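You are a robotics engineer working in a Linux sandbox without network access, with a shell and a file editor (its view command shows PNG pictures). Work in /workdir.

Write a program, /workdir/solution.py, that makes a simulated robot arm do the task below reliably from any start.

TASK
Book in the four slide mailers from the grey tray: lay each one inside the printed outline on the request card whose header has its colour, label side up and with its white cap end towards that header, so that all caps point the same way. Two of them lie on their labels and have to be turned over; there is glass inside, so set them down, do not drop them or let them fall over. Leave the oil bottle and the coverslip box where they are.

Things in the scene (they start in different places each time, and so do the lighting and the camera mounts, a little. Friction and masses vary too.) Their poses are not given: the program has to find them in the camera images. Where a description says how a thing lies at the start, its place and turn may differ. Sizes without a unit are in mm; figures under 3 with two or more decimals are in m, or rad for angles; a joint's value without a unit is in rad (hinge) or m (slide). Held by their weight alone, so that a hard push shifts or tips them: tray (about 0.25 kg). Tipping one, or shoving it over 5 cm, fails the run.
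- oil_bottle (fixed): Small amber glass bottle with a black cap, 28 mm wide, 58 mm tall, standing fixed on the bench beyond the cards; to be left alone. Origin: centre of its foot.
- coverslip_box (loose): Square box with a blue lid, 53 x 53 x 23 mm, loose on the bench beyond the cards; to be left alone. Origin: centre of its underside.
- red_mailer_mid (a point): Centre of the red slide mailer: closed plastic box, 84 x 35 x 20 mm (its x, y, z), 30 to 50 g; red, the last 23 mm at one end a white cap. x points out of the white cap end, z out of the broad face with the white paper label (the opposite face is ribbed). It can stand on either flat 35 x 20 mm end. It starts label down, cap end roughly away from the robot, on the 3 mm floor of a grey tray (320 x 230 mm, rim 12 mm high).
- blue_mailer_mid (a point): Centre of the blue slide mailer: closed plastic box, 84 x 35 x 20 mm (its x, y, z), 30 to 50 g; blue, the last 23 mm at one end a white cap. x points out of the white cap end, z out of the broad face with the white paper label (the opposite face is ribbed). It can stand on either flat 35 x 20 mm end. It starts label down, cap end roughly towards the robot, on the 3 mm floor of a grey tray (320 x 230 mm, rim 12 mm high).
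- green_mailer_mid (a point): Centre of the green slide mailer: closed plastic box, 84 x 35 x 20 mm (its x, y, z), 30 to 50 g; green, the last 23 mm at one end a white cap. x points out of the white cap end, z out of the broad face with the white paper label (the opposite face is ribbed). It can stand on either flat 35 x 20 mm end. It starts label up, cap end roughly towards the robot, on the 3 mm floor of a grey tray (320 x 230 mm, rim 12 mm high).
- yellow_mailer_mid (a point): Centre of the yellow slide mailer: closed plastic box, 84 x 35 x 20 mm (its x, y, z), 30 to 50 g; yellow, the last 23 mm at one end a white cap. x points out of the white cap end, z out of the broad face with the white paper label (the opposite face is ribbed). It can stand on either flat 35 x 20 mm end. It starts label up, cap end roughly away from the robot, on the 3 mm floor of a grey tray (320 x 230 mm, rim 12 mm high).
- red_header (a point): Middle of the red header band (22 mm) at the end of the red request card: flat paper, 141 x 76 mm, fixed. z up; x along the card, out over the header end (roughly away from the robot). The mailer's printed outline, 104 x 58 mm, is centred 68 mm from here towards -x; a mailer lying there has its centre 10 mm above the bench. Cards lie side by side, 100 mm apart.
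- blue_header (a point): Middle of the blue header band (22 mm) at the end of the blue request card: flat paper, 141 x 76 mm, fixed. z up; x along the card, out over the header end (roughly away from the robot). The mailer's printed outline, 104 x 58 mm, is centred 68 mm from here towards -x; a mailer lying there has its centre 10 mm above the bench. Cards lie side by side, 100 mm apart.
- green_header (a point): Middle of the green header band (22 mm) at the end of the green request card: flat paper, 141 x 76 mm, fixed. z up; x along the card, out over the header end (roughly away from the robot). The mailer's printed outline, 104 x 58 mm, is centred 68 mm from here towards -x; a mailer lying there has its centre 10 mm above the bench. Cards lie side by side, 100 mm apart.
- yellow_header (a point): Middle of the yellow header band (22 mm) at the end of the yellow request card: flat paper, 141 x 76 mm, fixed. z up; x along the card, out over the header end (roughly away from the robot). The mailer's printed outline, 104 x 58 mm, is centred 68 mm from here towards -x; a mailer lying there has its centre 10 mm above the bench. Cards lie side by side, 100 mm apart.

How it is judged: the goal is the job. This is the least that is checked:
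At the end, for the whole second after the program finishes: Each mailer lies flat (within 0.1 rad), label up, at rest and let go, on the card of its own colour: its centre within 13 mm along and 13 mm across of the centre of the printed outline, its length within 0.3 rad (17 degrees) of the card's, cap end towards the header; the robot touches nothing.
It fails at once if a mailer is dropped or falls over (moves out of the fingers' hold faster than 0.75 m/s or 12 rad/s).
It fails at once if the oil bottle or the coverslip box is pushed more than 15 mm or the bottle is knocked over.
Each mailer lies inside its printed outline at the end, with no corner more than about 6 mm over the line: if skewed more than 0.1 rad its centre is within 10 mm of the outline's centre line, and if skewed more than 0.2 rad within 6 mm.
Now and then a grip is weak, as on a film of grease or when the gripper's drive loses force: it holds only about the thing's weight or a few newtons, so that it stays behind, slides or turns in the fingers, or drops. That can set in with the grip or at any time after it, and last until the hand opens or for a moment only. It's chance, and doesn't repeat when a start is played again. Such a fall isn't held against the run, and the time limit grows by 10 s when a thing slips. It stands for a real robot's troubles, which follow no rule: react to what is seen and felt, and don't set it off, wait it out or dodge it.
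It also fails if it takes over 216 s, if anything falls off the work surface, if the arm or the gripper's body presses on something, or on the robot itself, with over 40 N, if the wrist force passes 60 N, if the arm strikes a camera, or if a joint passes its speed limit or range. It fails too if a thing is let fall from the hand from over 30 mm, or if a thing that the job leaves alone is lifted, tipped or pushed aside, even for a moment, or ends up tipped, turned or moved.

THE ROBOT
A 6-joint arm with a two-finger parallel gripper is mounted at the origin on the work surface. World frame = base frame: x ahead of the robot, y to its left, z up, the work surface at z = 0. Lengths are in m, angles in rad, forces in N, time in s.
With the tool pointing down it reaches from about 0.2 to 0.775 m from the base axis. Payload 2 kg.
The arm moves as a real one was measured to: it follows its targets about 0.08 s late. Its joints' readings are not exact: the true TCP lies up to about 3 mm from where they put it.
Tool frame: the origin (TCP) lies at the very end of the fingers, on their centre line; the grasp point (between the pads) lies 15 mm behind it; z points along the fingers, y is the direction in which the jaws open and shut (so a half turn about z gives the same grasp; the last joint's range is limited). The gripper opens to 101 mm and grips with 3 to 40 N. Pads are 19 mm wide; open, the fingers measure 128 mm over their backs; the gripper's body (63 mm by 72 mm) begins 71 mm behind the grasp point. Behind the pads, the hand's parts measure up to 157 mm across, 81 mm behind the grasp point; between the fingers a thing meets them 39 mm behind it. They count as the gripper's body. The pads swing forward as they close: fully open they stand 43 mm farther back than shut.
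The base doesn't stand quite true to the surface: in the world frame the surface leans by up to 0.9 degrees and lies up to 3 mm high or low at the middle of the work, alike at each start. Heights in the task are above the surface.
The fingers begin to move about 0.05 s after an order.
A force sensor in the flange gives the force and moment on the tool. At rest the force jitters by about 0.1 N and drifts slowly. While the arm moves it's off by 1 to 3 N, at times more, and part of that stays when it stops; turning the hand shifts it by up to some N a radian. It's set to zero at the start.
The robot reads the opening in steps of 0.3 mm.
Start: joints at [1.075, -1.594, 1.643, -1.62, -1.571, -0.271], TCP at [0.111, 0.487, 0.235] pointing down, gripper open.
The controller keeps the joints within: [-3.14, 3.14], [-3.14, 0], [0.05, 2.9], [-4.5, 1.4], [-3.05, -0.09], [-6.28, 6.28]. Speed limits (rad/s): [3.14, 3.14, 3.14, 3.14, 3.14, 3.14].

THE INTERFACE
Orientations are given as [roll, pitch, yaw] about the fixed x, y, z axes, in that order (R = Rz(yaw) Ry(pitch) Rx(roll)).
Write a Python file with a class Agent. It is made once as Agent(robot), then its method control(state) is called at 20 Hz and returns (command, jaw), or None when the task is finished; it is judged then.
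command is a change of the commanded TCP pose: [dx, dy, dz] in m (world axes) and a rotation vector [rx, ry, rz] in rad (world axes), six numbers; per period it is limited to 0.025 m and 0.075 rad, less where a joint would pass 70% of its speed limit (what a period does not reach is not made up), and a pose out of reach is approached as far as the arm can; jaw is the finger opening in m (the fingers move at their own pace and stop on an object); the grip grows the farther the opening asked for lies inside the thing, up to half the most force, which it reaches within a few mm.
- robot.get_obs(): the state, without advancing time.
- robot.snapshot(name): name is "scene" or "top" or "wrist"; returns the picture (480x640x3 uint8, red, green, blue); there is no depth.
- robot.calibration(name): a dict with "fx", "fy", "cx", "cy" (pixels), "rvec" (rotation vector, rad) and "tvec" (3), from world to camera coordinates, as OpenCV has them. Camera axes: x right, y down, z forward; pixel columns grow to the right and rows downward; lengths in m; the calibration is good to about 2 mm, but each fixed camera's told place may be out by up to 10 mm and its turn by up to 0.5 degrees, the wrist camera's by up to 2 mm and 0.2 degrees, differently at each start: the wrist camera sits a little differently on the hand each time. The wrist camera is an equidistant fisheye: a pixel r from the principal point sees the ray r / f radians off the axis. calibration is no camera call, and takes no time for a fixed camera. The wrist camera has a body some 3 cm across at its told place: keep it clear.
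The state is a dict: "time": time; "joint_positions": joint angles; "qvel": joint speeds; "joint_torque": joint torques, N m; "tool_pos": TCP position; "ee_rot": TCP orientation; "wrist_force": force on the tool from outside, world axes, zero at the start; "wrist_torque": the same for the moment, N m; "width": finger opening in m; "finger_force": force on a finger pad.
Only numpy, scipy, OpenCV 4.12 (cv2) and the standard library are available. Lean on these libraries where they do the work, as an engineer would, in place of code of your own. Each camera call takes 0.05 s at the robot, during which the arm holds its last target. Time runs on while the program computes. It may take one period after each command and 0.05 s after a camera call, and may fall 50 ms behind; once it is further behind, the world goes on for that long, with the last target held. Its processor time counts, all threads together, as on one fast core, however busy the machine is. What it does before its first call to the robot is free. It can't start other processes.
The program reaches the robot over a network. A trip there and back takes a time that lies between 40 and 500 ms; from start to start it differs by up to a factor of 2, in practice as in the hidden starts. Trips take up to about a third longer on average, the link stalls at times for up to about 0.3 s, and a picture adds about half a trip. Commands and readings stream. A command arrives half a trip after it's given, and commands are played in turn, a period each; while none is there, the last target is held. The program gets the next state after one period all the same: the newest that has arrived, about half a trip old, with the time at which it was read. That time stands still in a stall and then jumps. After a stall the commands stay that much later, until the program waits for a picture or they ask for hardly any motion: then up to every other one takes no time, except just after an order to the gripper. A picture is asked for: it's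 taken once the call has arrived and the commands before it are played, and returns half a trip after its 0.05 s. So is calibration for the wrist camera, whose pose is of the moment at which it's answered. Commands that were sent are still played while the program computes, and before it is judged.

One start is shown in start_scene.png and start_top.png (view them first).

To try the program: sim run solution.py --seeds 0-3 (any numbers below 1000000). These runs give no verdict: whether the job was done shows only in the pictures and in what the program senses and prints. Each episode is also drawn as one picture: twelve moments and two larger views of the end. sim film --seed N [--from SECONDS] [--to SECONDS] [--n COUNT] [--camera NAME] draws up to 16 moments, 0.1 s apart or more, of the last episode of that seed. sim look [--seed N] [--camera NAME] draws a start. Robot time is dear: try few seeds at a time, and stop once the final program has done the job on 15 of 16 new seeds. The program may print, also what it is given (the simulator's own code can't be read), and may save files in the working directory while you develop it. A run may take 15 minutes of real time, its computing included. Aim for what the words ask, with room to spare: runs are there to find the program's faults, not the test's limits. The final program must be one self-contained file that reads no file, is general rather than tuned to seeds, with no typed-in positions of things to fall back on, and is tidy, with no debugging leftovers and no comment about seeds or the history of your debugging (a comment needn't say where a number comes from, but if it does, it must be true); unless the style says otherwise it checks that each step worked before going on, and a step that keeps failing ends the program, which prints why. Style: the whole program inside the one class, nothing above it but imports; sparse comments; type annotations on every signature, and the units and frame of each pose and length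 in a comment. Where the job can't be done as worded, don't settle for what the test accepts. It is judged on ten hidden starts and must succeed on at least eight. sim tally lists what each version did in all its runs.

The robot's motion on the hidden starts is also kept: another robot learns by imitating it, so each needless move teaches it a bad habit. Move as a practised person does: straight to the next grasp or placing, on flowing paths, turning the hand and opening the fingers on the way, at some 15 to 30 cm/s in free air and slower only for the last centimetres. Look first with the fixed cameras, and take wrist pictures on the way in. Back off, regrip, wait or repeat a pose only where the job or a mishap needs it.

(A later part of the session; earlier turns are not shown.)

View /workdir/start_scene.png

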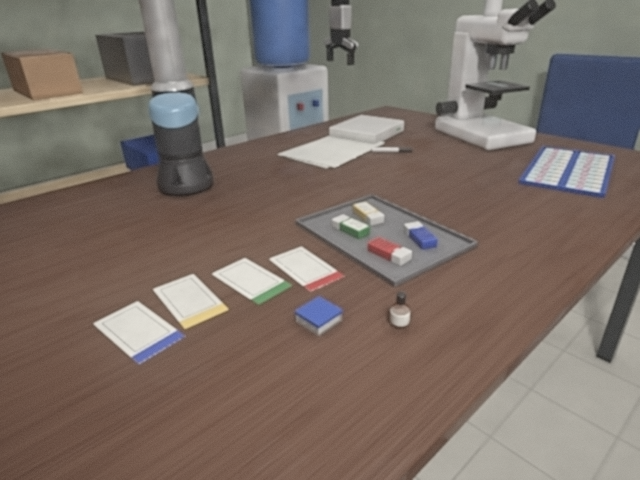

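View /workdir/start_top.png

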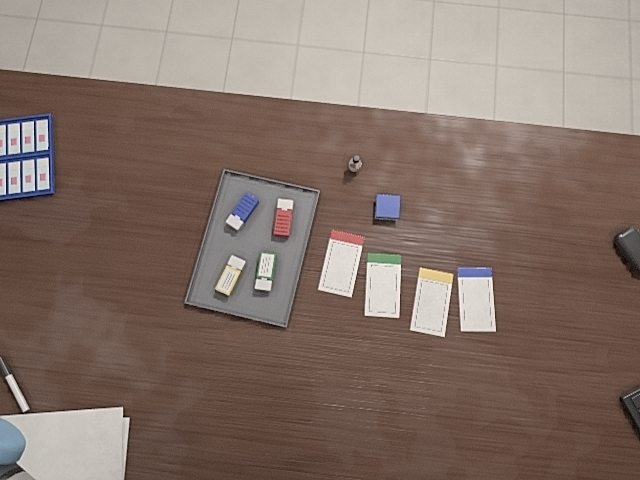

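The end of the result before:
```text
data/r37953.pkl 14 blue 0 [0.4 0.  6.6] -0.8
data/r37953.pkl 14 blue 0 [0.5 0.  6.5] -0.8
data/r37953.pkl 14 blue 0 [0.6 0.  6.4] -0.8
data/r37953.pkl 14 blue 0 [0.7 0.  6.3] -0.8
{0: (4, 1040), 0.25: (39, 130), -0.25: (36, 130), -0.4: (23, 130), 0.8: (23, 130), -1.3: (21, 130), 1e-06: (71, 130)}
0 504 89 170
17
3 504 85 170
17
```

```bash
cd /workdir && awk 'length>120' solution.py; md5sum solution.py; sim run solution.py --seeds 140-143
```

```text
f1f856ab31242d8808d4b2eb492a7348  solution.py
seed 140: ran (53.79 s, 0.55 s of it while the program computed)
  peaks (forces smoothed over 0.04 s; joint_speed as a share of its limit): {'wrist_N': 14.76, 'joint_speed': 0.58}
  printed:
    All four mailers are booked in
seed 141: ran (55.93 s, 1.21 s of it while the program computed)
  peaks (forces smoothed over 0.04 s; joint_speed as a share of its limit): {'wrist_N': 14.18, 'joint_speed': 0.58}
  printed:
    The green mailer slipped out of the fingers; looking for it
    All four mailers are booked in
seed 142: ran (52.52 s, 0.44 s of it while the program computed)
  peaks (forces smoothed over 0.04 s; joint_speed as a share of its limit): {'wrist_N': 14.52, 'joint_speed': 0.58}
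  printed:
    All four mailers are booked in
seed 143: ran (50.16 s, 0.82 s of it while the program computed)
  peaks (forces smoothed over 0.04 s; joint_speed as a share of its limit): {'wrist_N': 15.36, 'joint_speed': 0.58}
  printed:
    All four mailers are booked in
seed 140 drawn, picture: /workdir/pics/film_63_140.png
seed 141 drawn, picture: /workdir/pics/film_63_141.png
seed 142 drawn, picture: /workdir/pics/film_63_142.png
seed 143 drawn, picture: /workdir/pics/film_63_143.png
4 run
```

View /workdir/pics/film_63_140.png

View /workdir/pics/film_63_141.png

View /workdir/pics/film_63_142.png

View /workdir/pics/film_63_143.png

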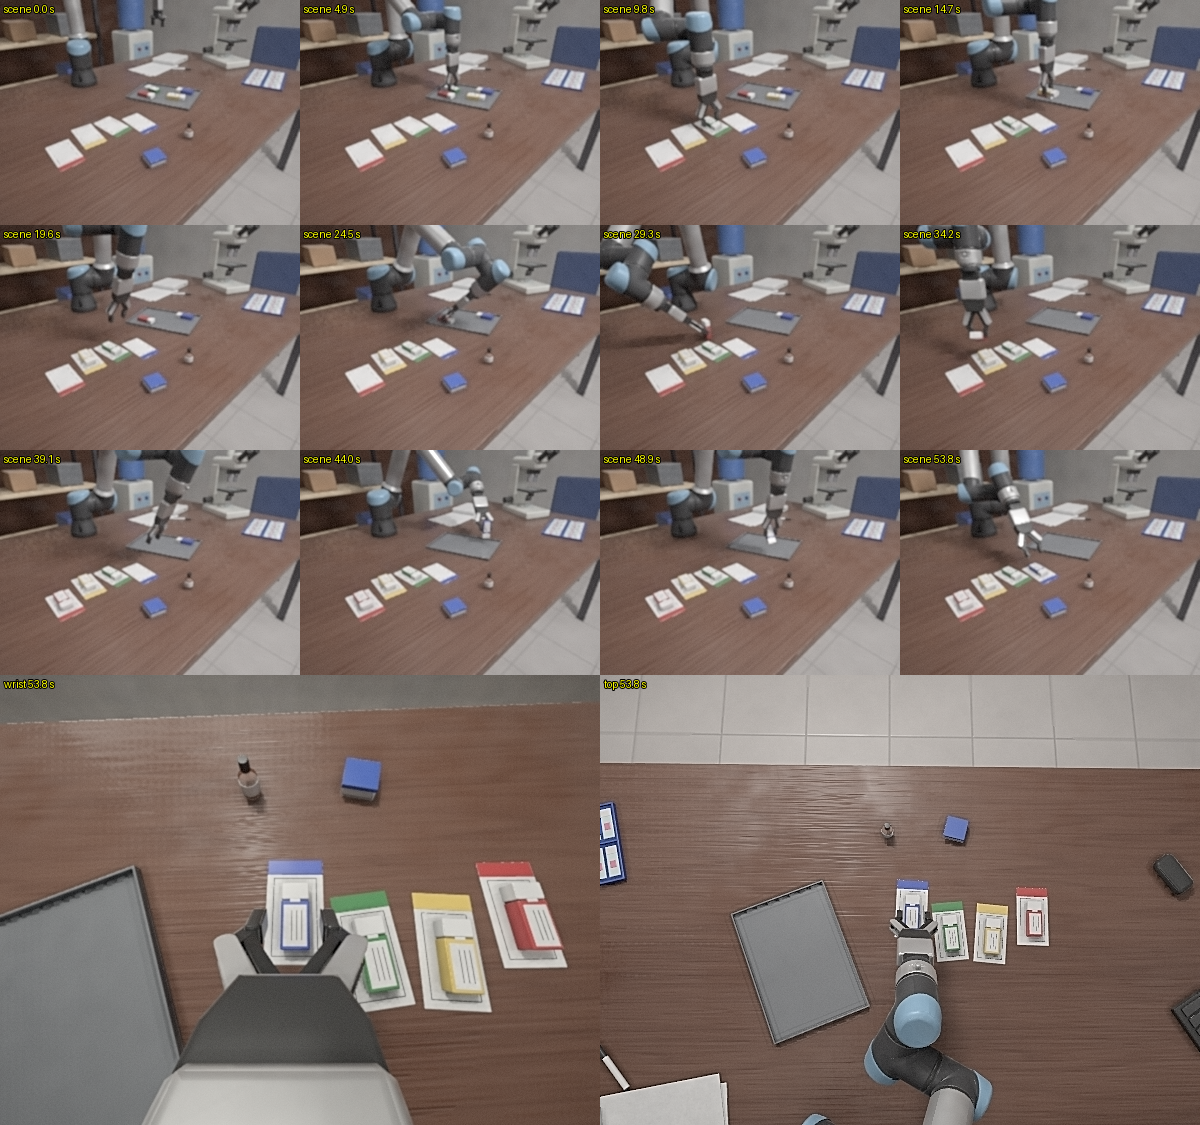

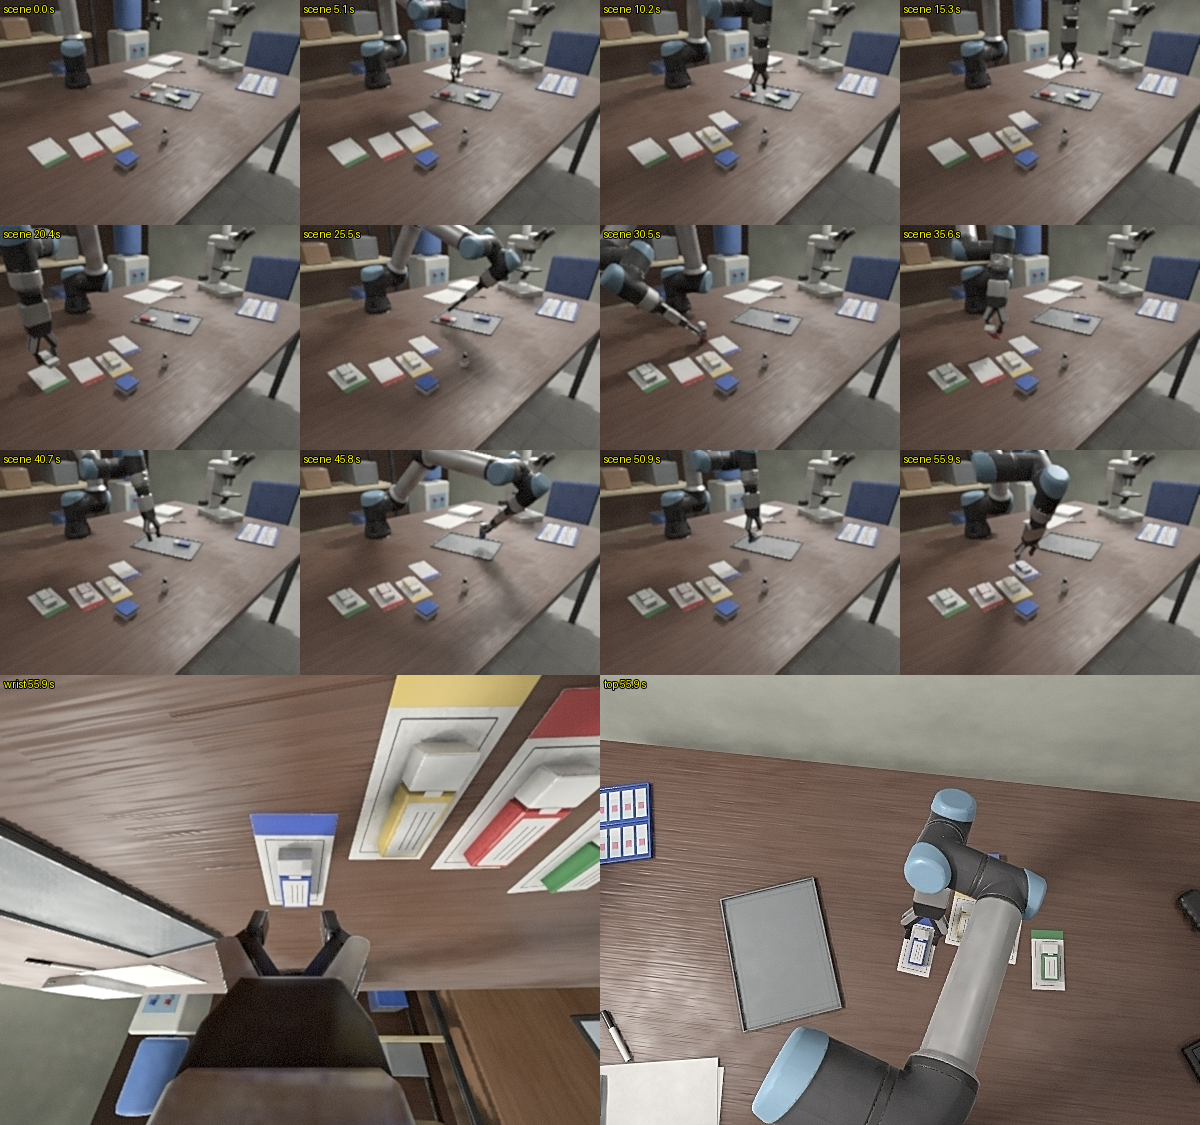

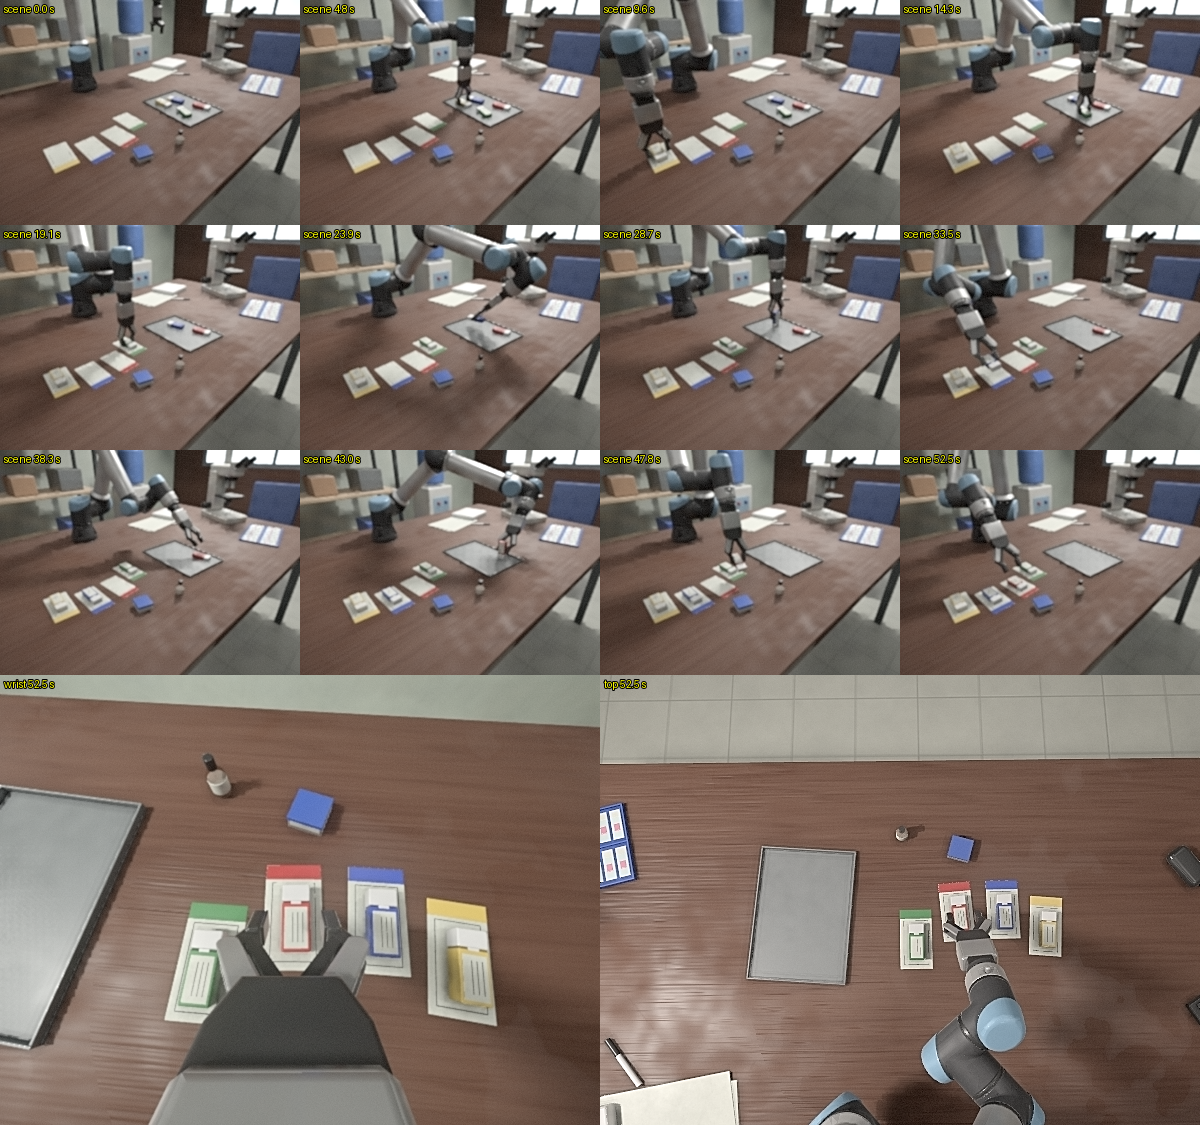

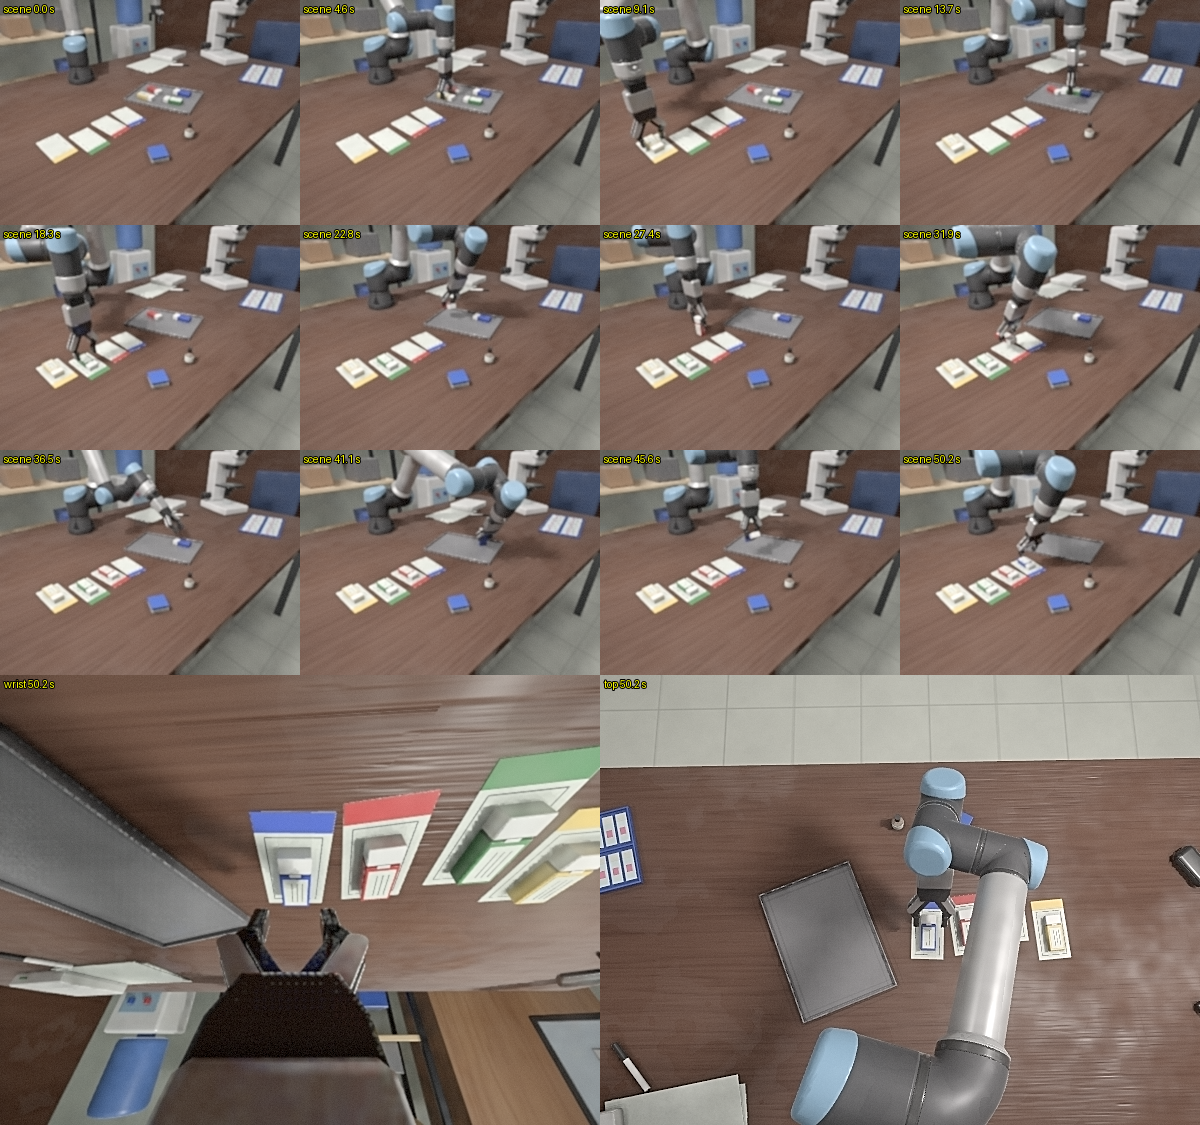

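```bash
cd /workdir && sim run solution.py --seeds 144-147
```

```text
seed 144: ran (46.36 s, 0.92 s of it while the program computed)
  peaks (forces smoothed over 0.04 s; joint_speed as a share of its limit): {'wrist_N': 15.94, 'joint_speed': 0.58}
  printed:
    All four mailers are booked in
seed 145: ran (51.03 s, 0.53 s of it while the program computed)
  peaks (forces smoothed over 0.04 s; joint_speed as a share of its limit): {'wrist_N': 15.11, 'joint_speed': 0.58}
  printed:
    All four mailers are booked in
seed 146: ran (50.92 s, 0.7 s of it while the program computed)
  peaks (forces smoothed over 0.04 s; joint_speed as a share of its limit): {'wrist_N': 14.74, 'joint_speed': 0.59}
  printed:
    All four mailers are booked in
seed 147: ran (50.14 s, 0.77 s of it while the program computed)
  peaks (forces smoothed over 0.04 s; joint_speed as a share of its limit): {'wrist_N': 14.35, 'joint_speed': 0.58}
  printed:
    All four mailers are booked in
seed 144 drawn, picture: /workdir/pics/film_67_144.png
seed 145 drawn, picture: /workdir/pics/film_67_145.png
seed 146 drawn, picture: /workdir/pics/film_67_146.png
seed 147 drawn, picture: /workdir/pics/film_67_147.png
4 run
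```

View /workdir/pics/film_67_144.png

View /workdir/pics/film_67_145.png

View /workdir/pics/film_67_146.png

View /workdir/pics/film_67_147.png

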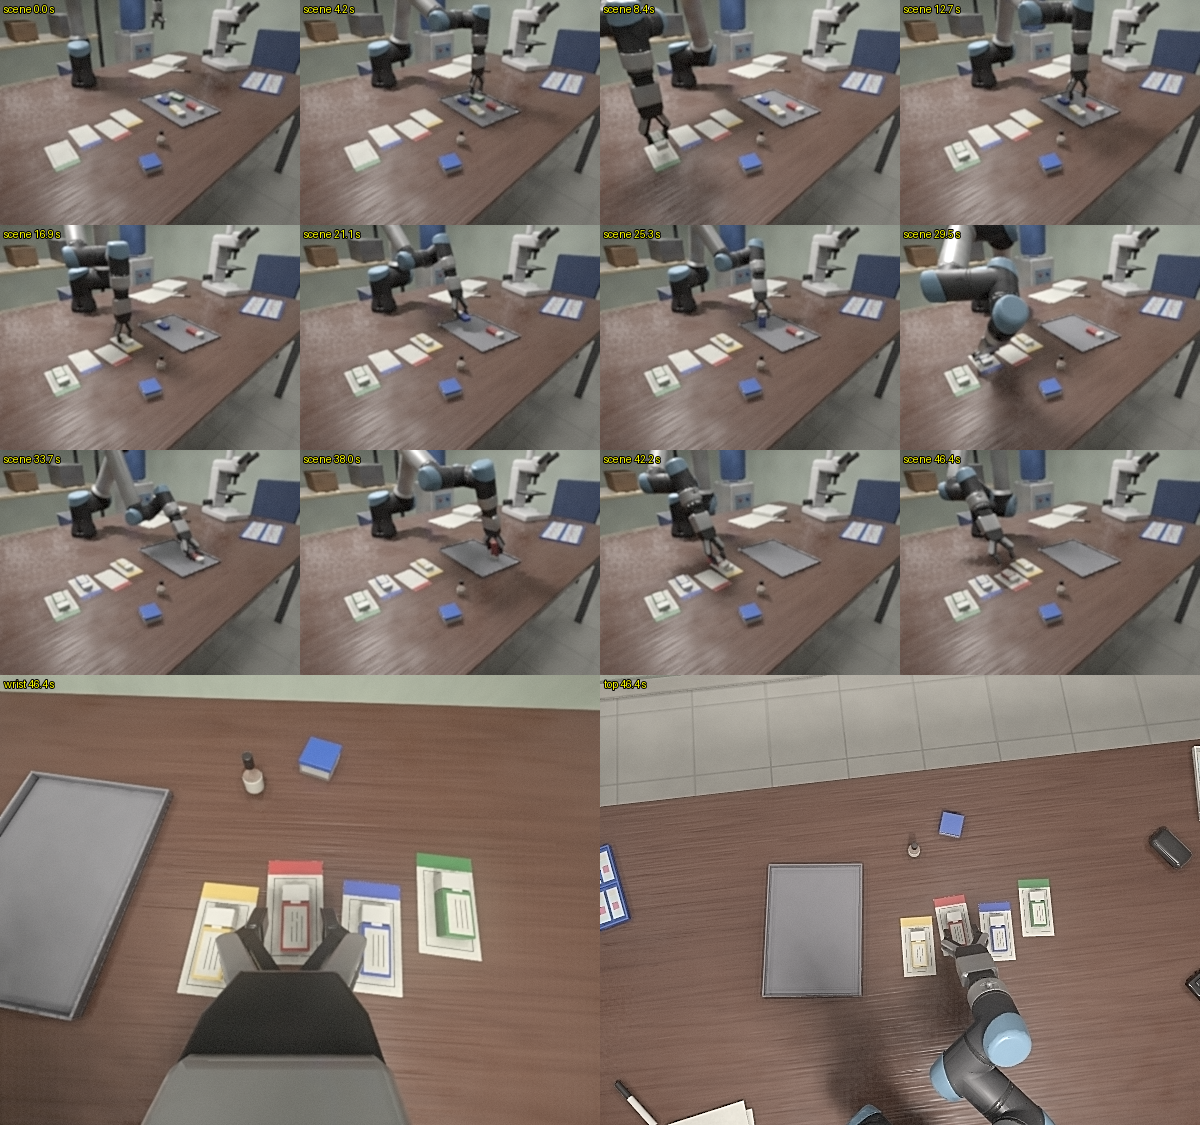

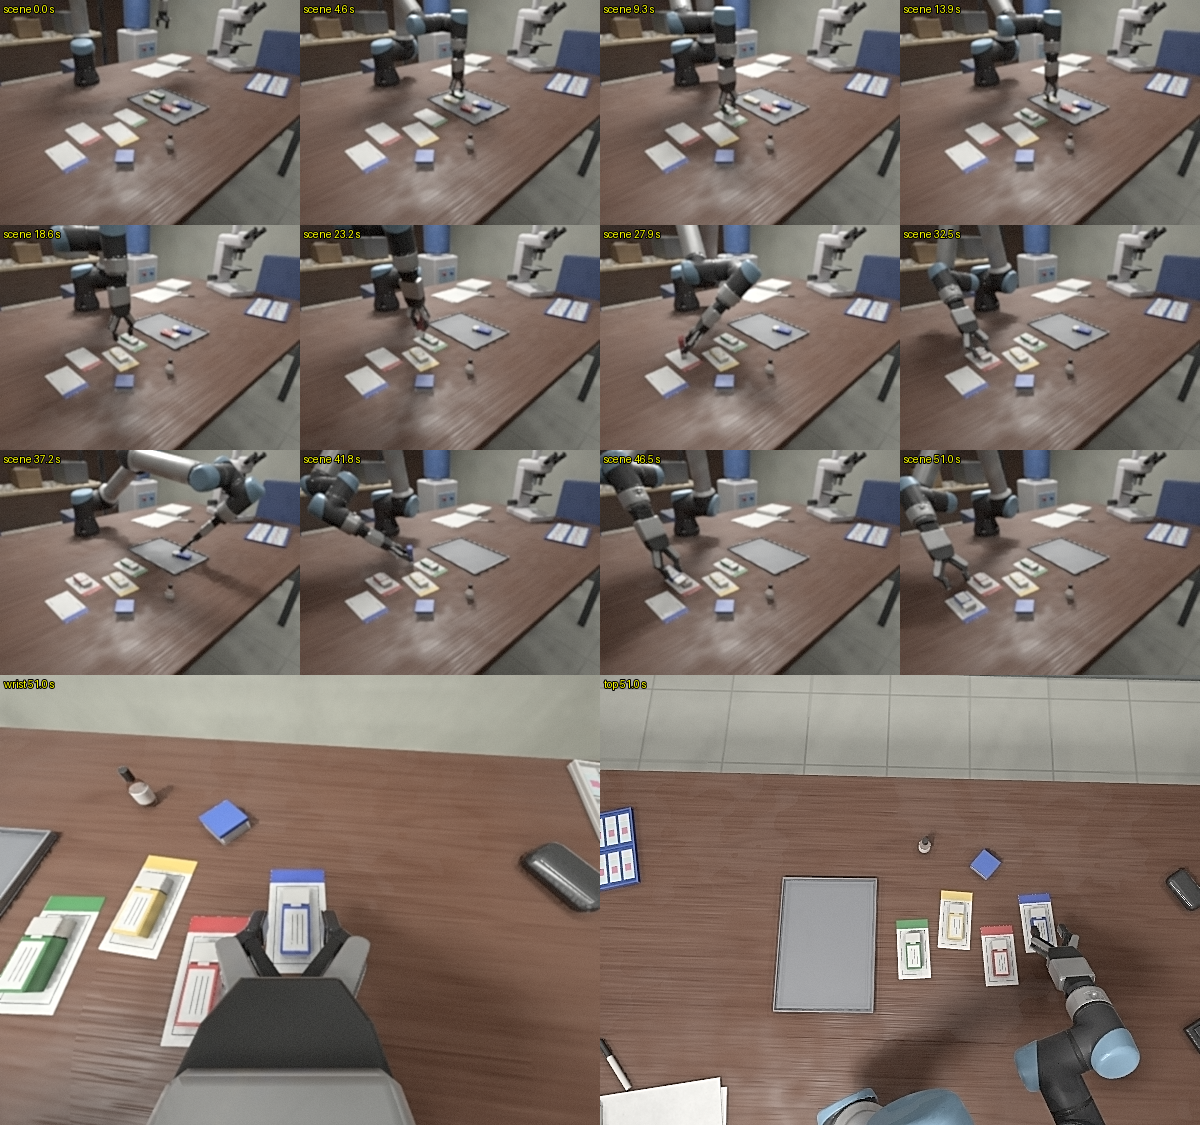

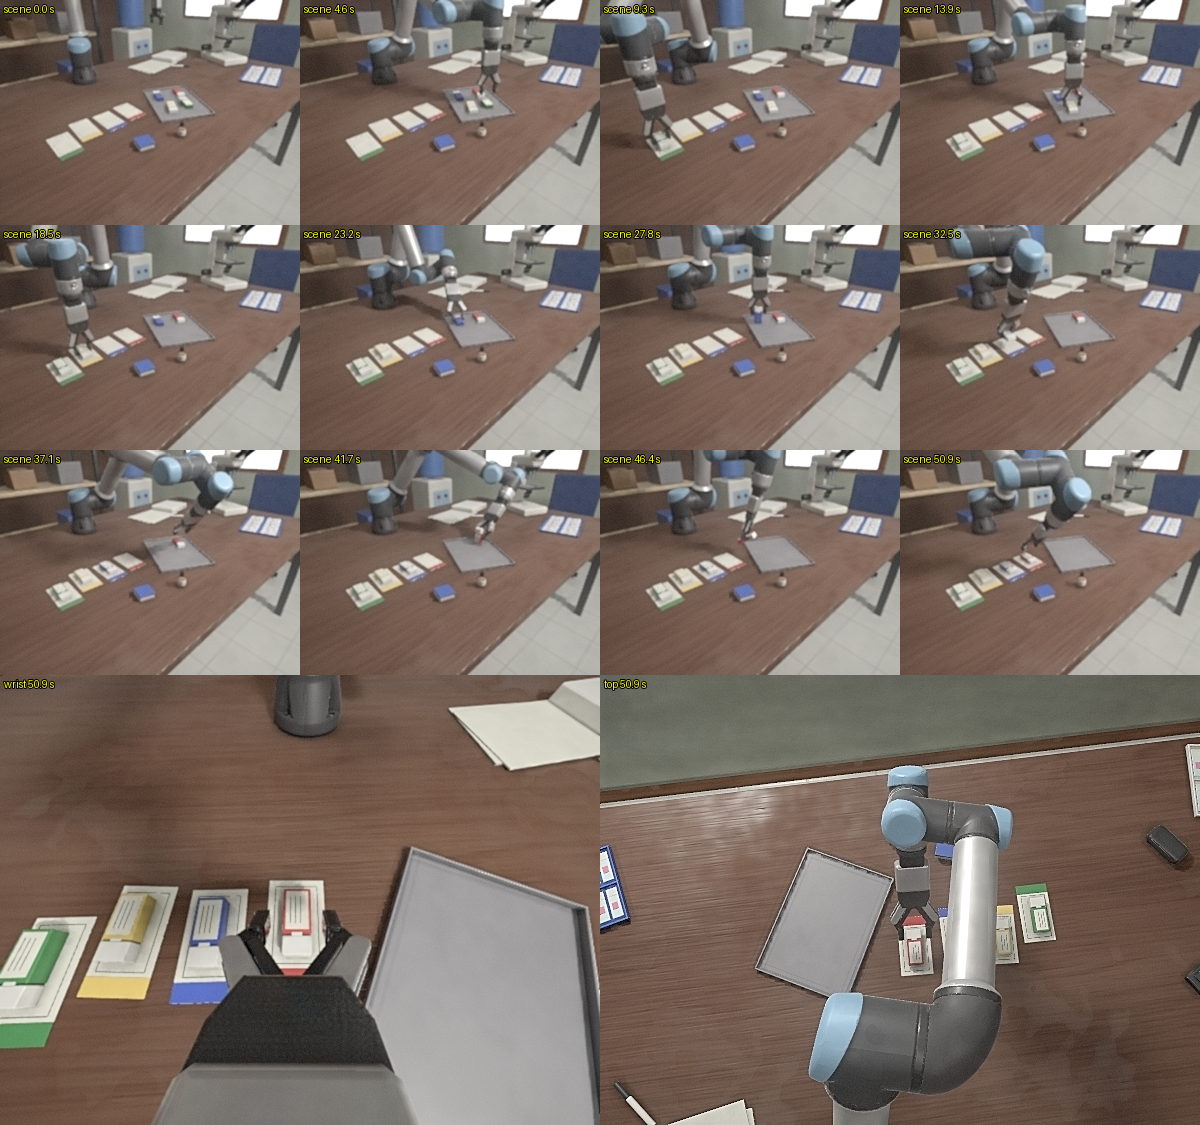

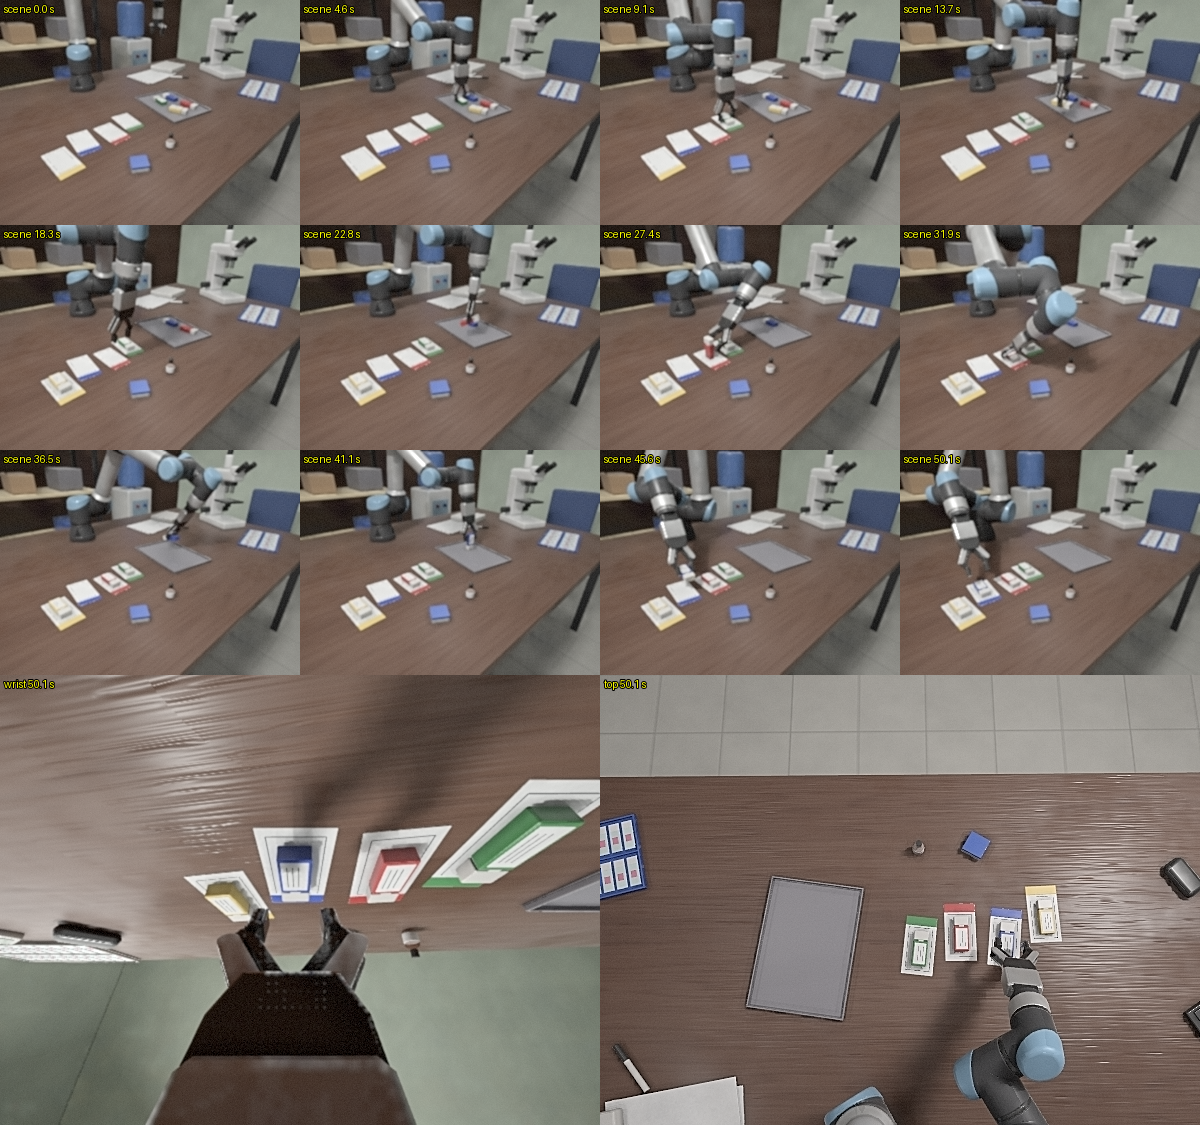

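```bash
cd /workdir && sim run solution.py --seeds 148-151
```

```text
seed 148: ran (49.07 s, 1.5 s of it while the program computed)
  peaks (forces smoothed over 0.04 s; joint_speed as a share of its limit): {'wrist_N': 14.63, 'joint_speed': 0.58}
  printed:
    The blue mailer does not lie where it was put; looking for it
    All four mailers are booked in
seed 149: ran (60.26 s, 1.31 s of it while the program computed)
  peaks (forces smoothed over 0.04 s; joint_speed as a share of its limit): {'wrist_N': 14.76, 'joint_speed': 0.58}
  printed:
    The blue mailer is not where it was expected; looking for it
    All four mailers are booked in
seed 150: ran (51.03 s, 0.31 s of it while the program computed)
  peaks (forces smoothed over 0.04 s; joint_speed as a share of its limit): {'wrist_N': 15.22, 'joint_speed': 0.58}
  printed:
    All four mailers are booked in
seed 151: ran (50.44 s, 0.79 s of it while the program computed)
  peaks (forces smoothed over 0.04 s; joint_speed as a share of its limit): {'wrist_N': 14.1, 'joint_speed': 0.58}
  printed:
    All four mailers are booked in
seed 148 drawn, picture: /workdir/pics/film_71_148.png
seed 149 drawn, picture: /workdir/pics/film_71_149.png
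seed 150 drawn, picture: /workdir/pics/film_71_150.png
seed 151 drawn, picture: /workdir/pics/film_71_151.png
4 run
```

View /workdir/pics/film_71_148.png

View /workdir/pics/film_71_149.png

View /workdir/pics/film_71_150.png

View /workdir/pics/film_71_151.png

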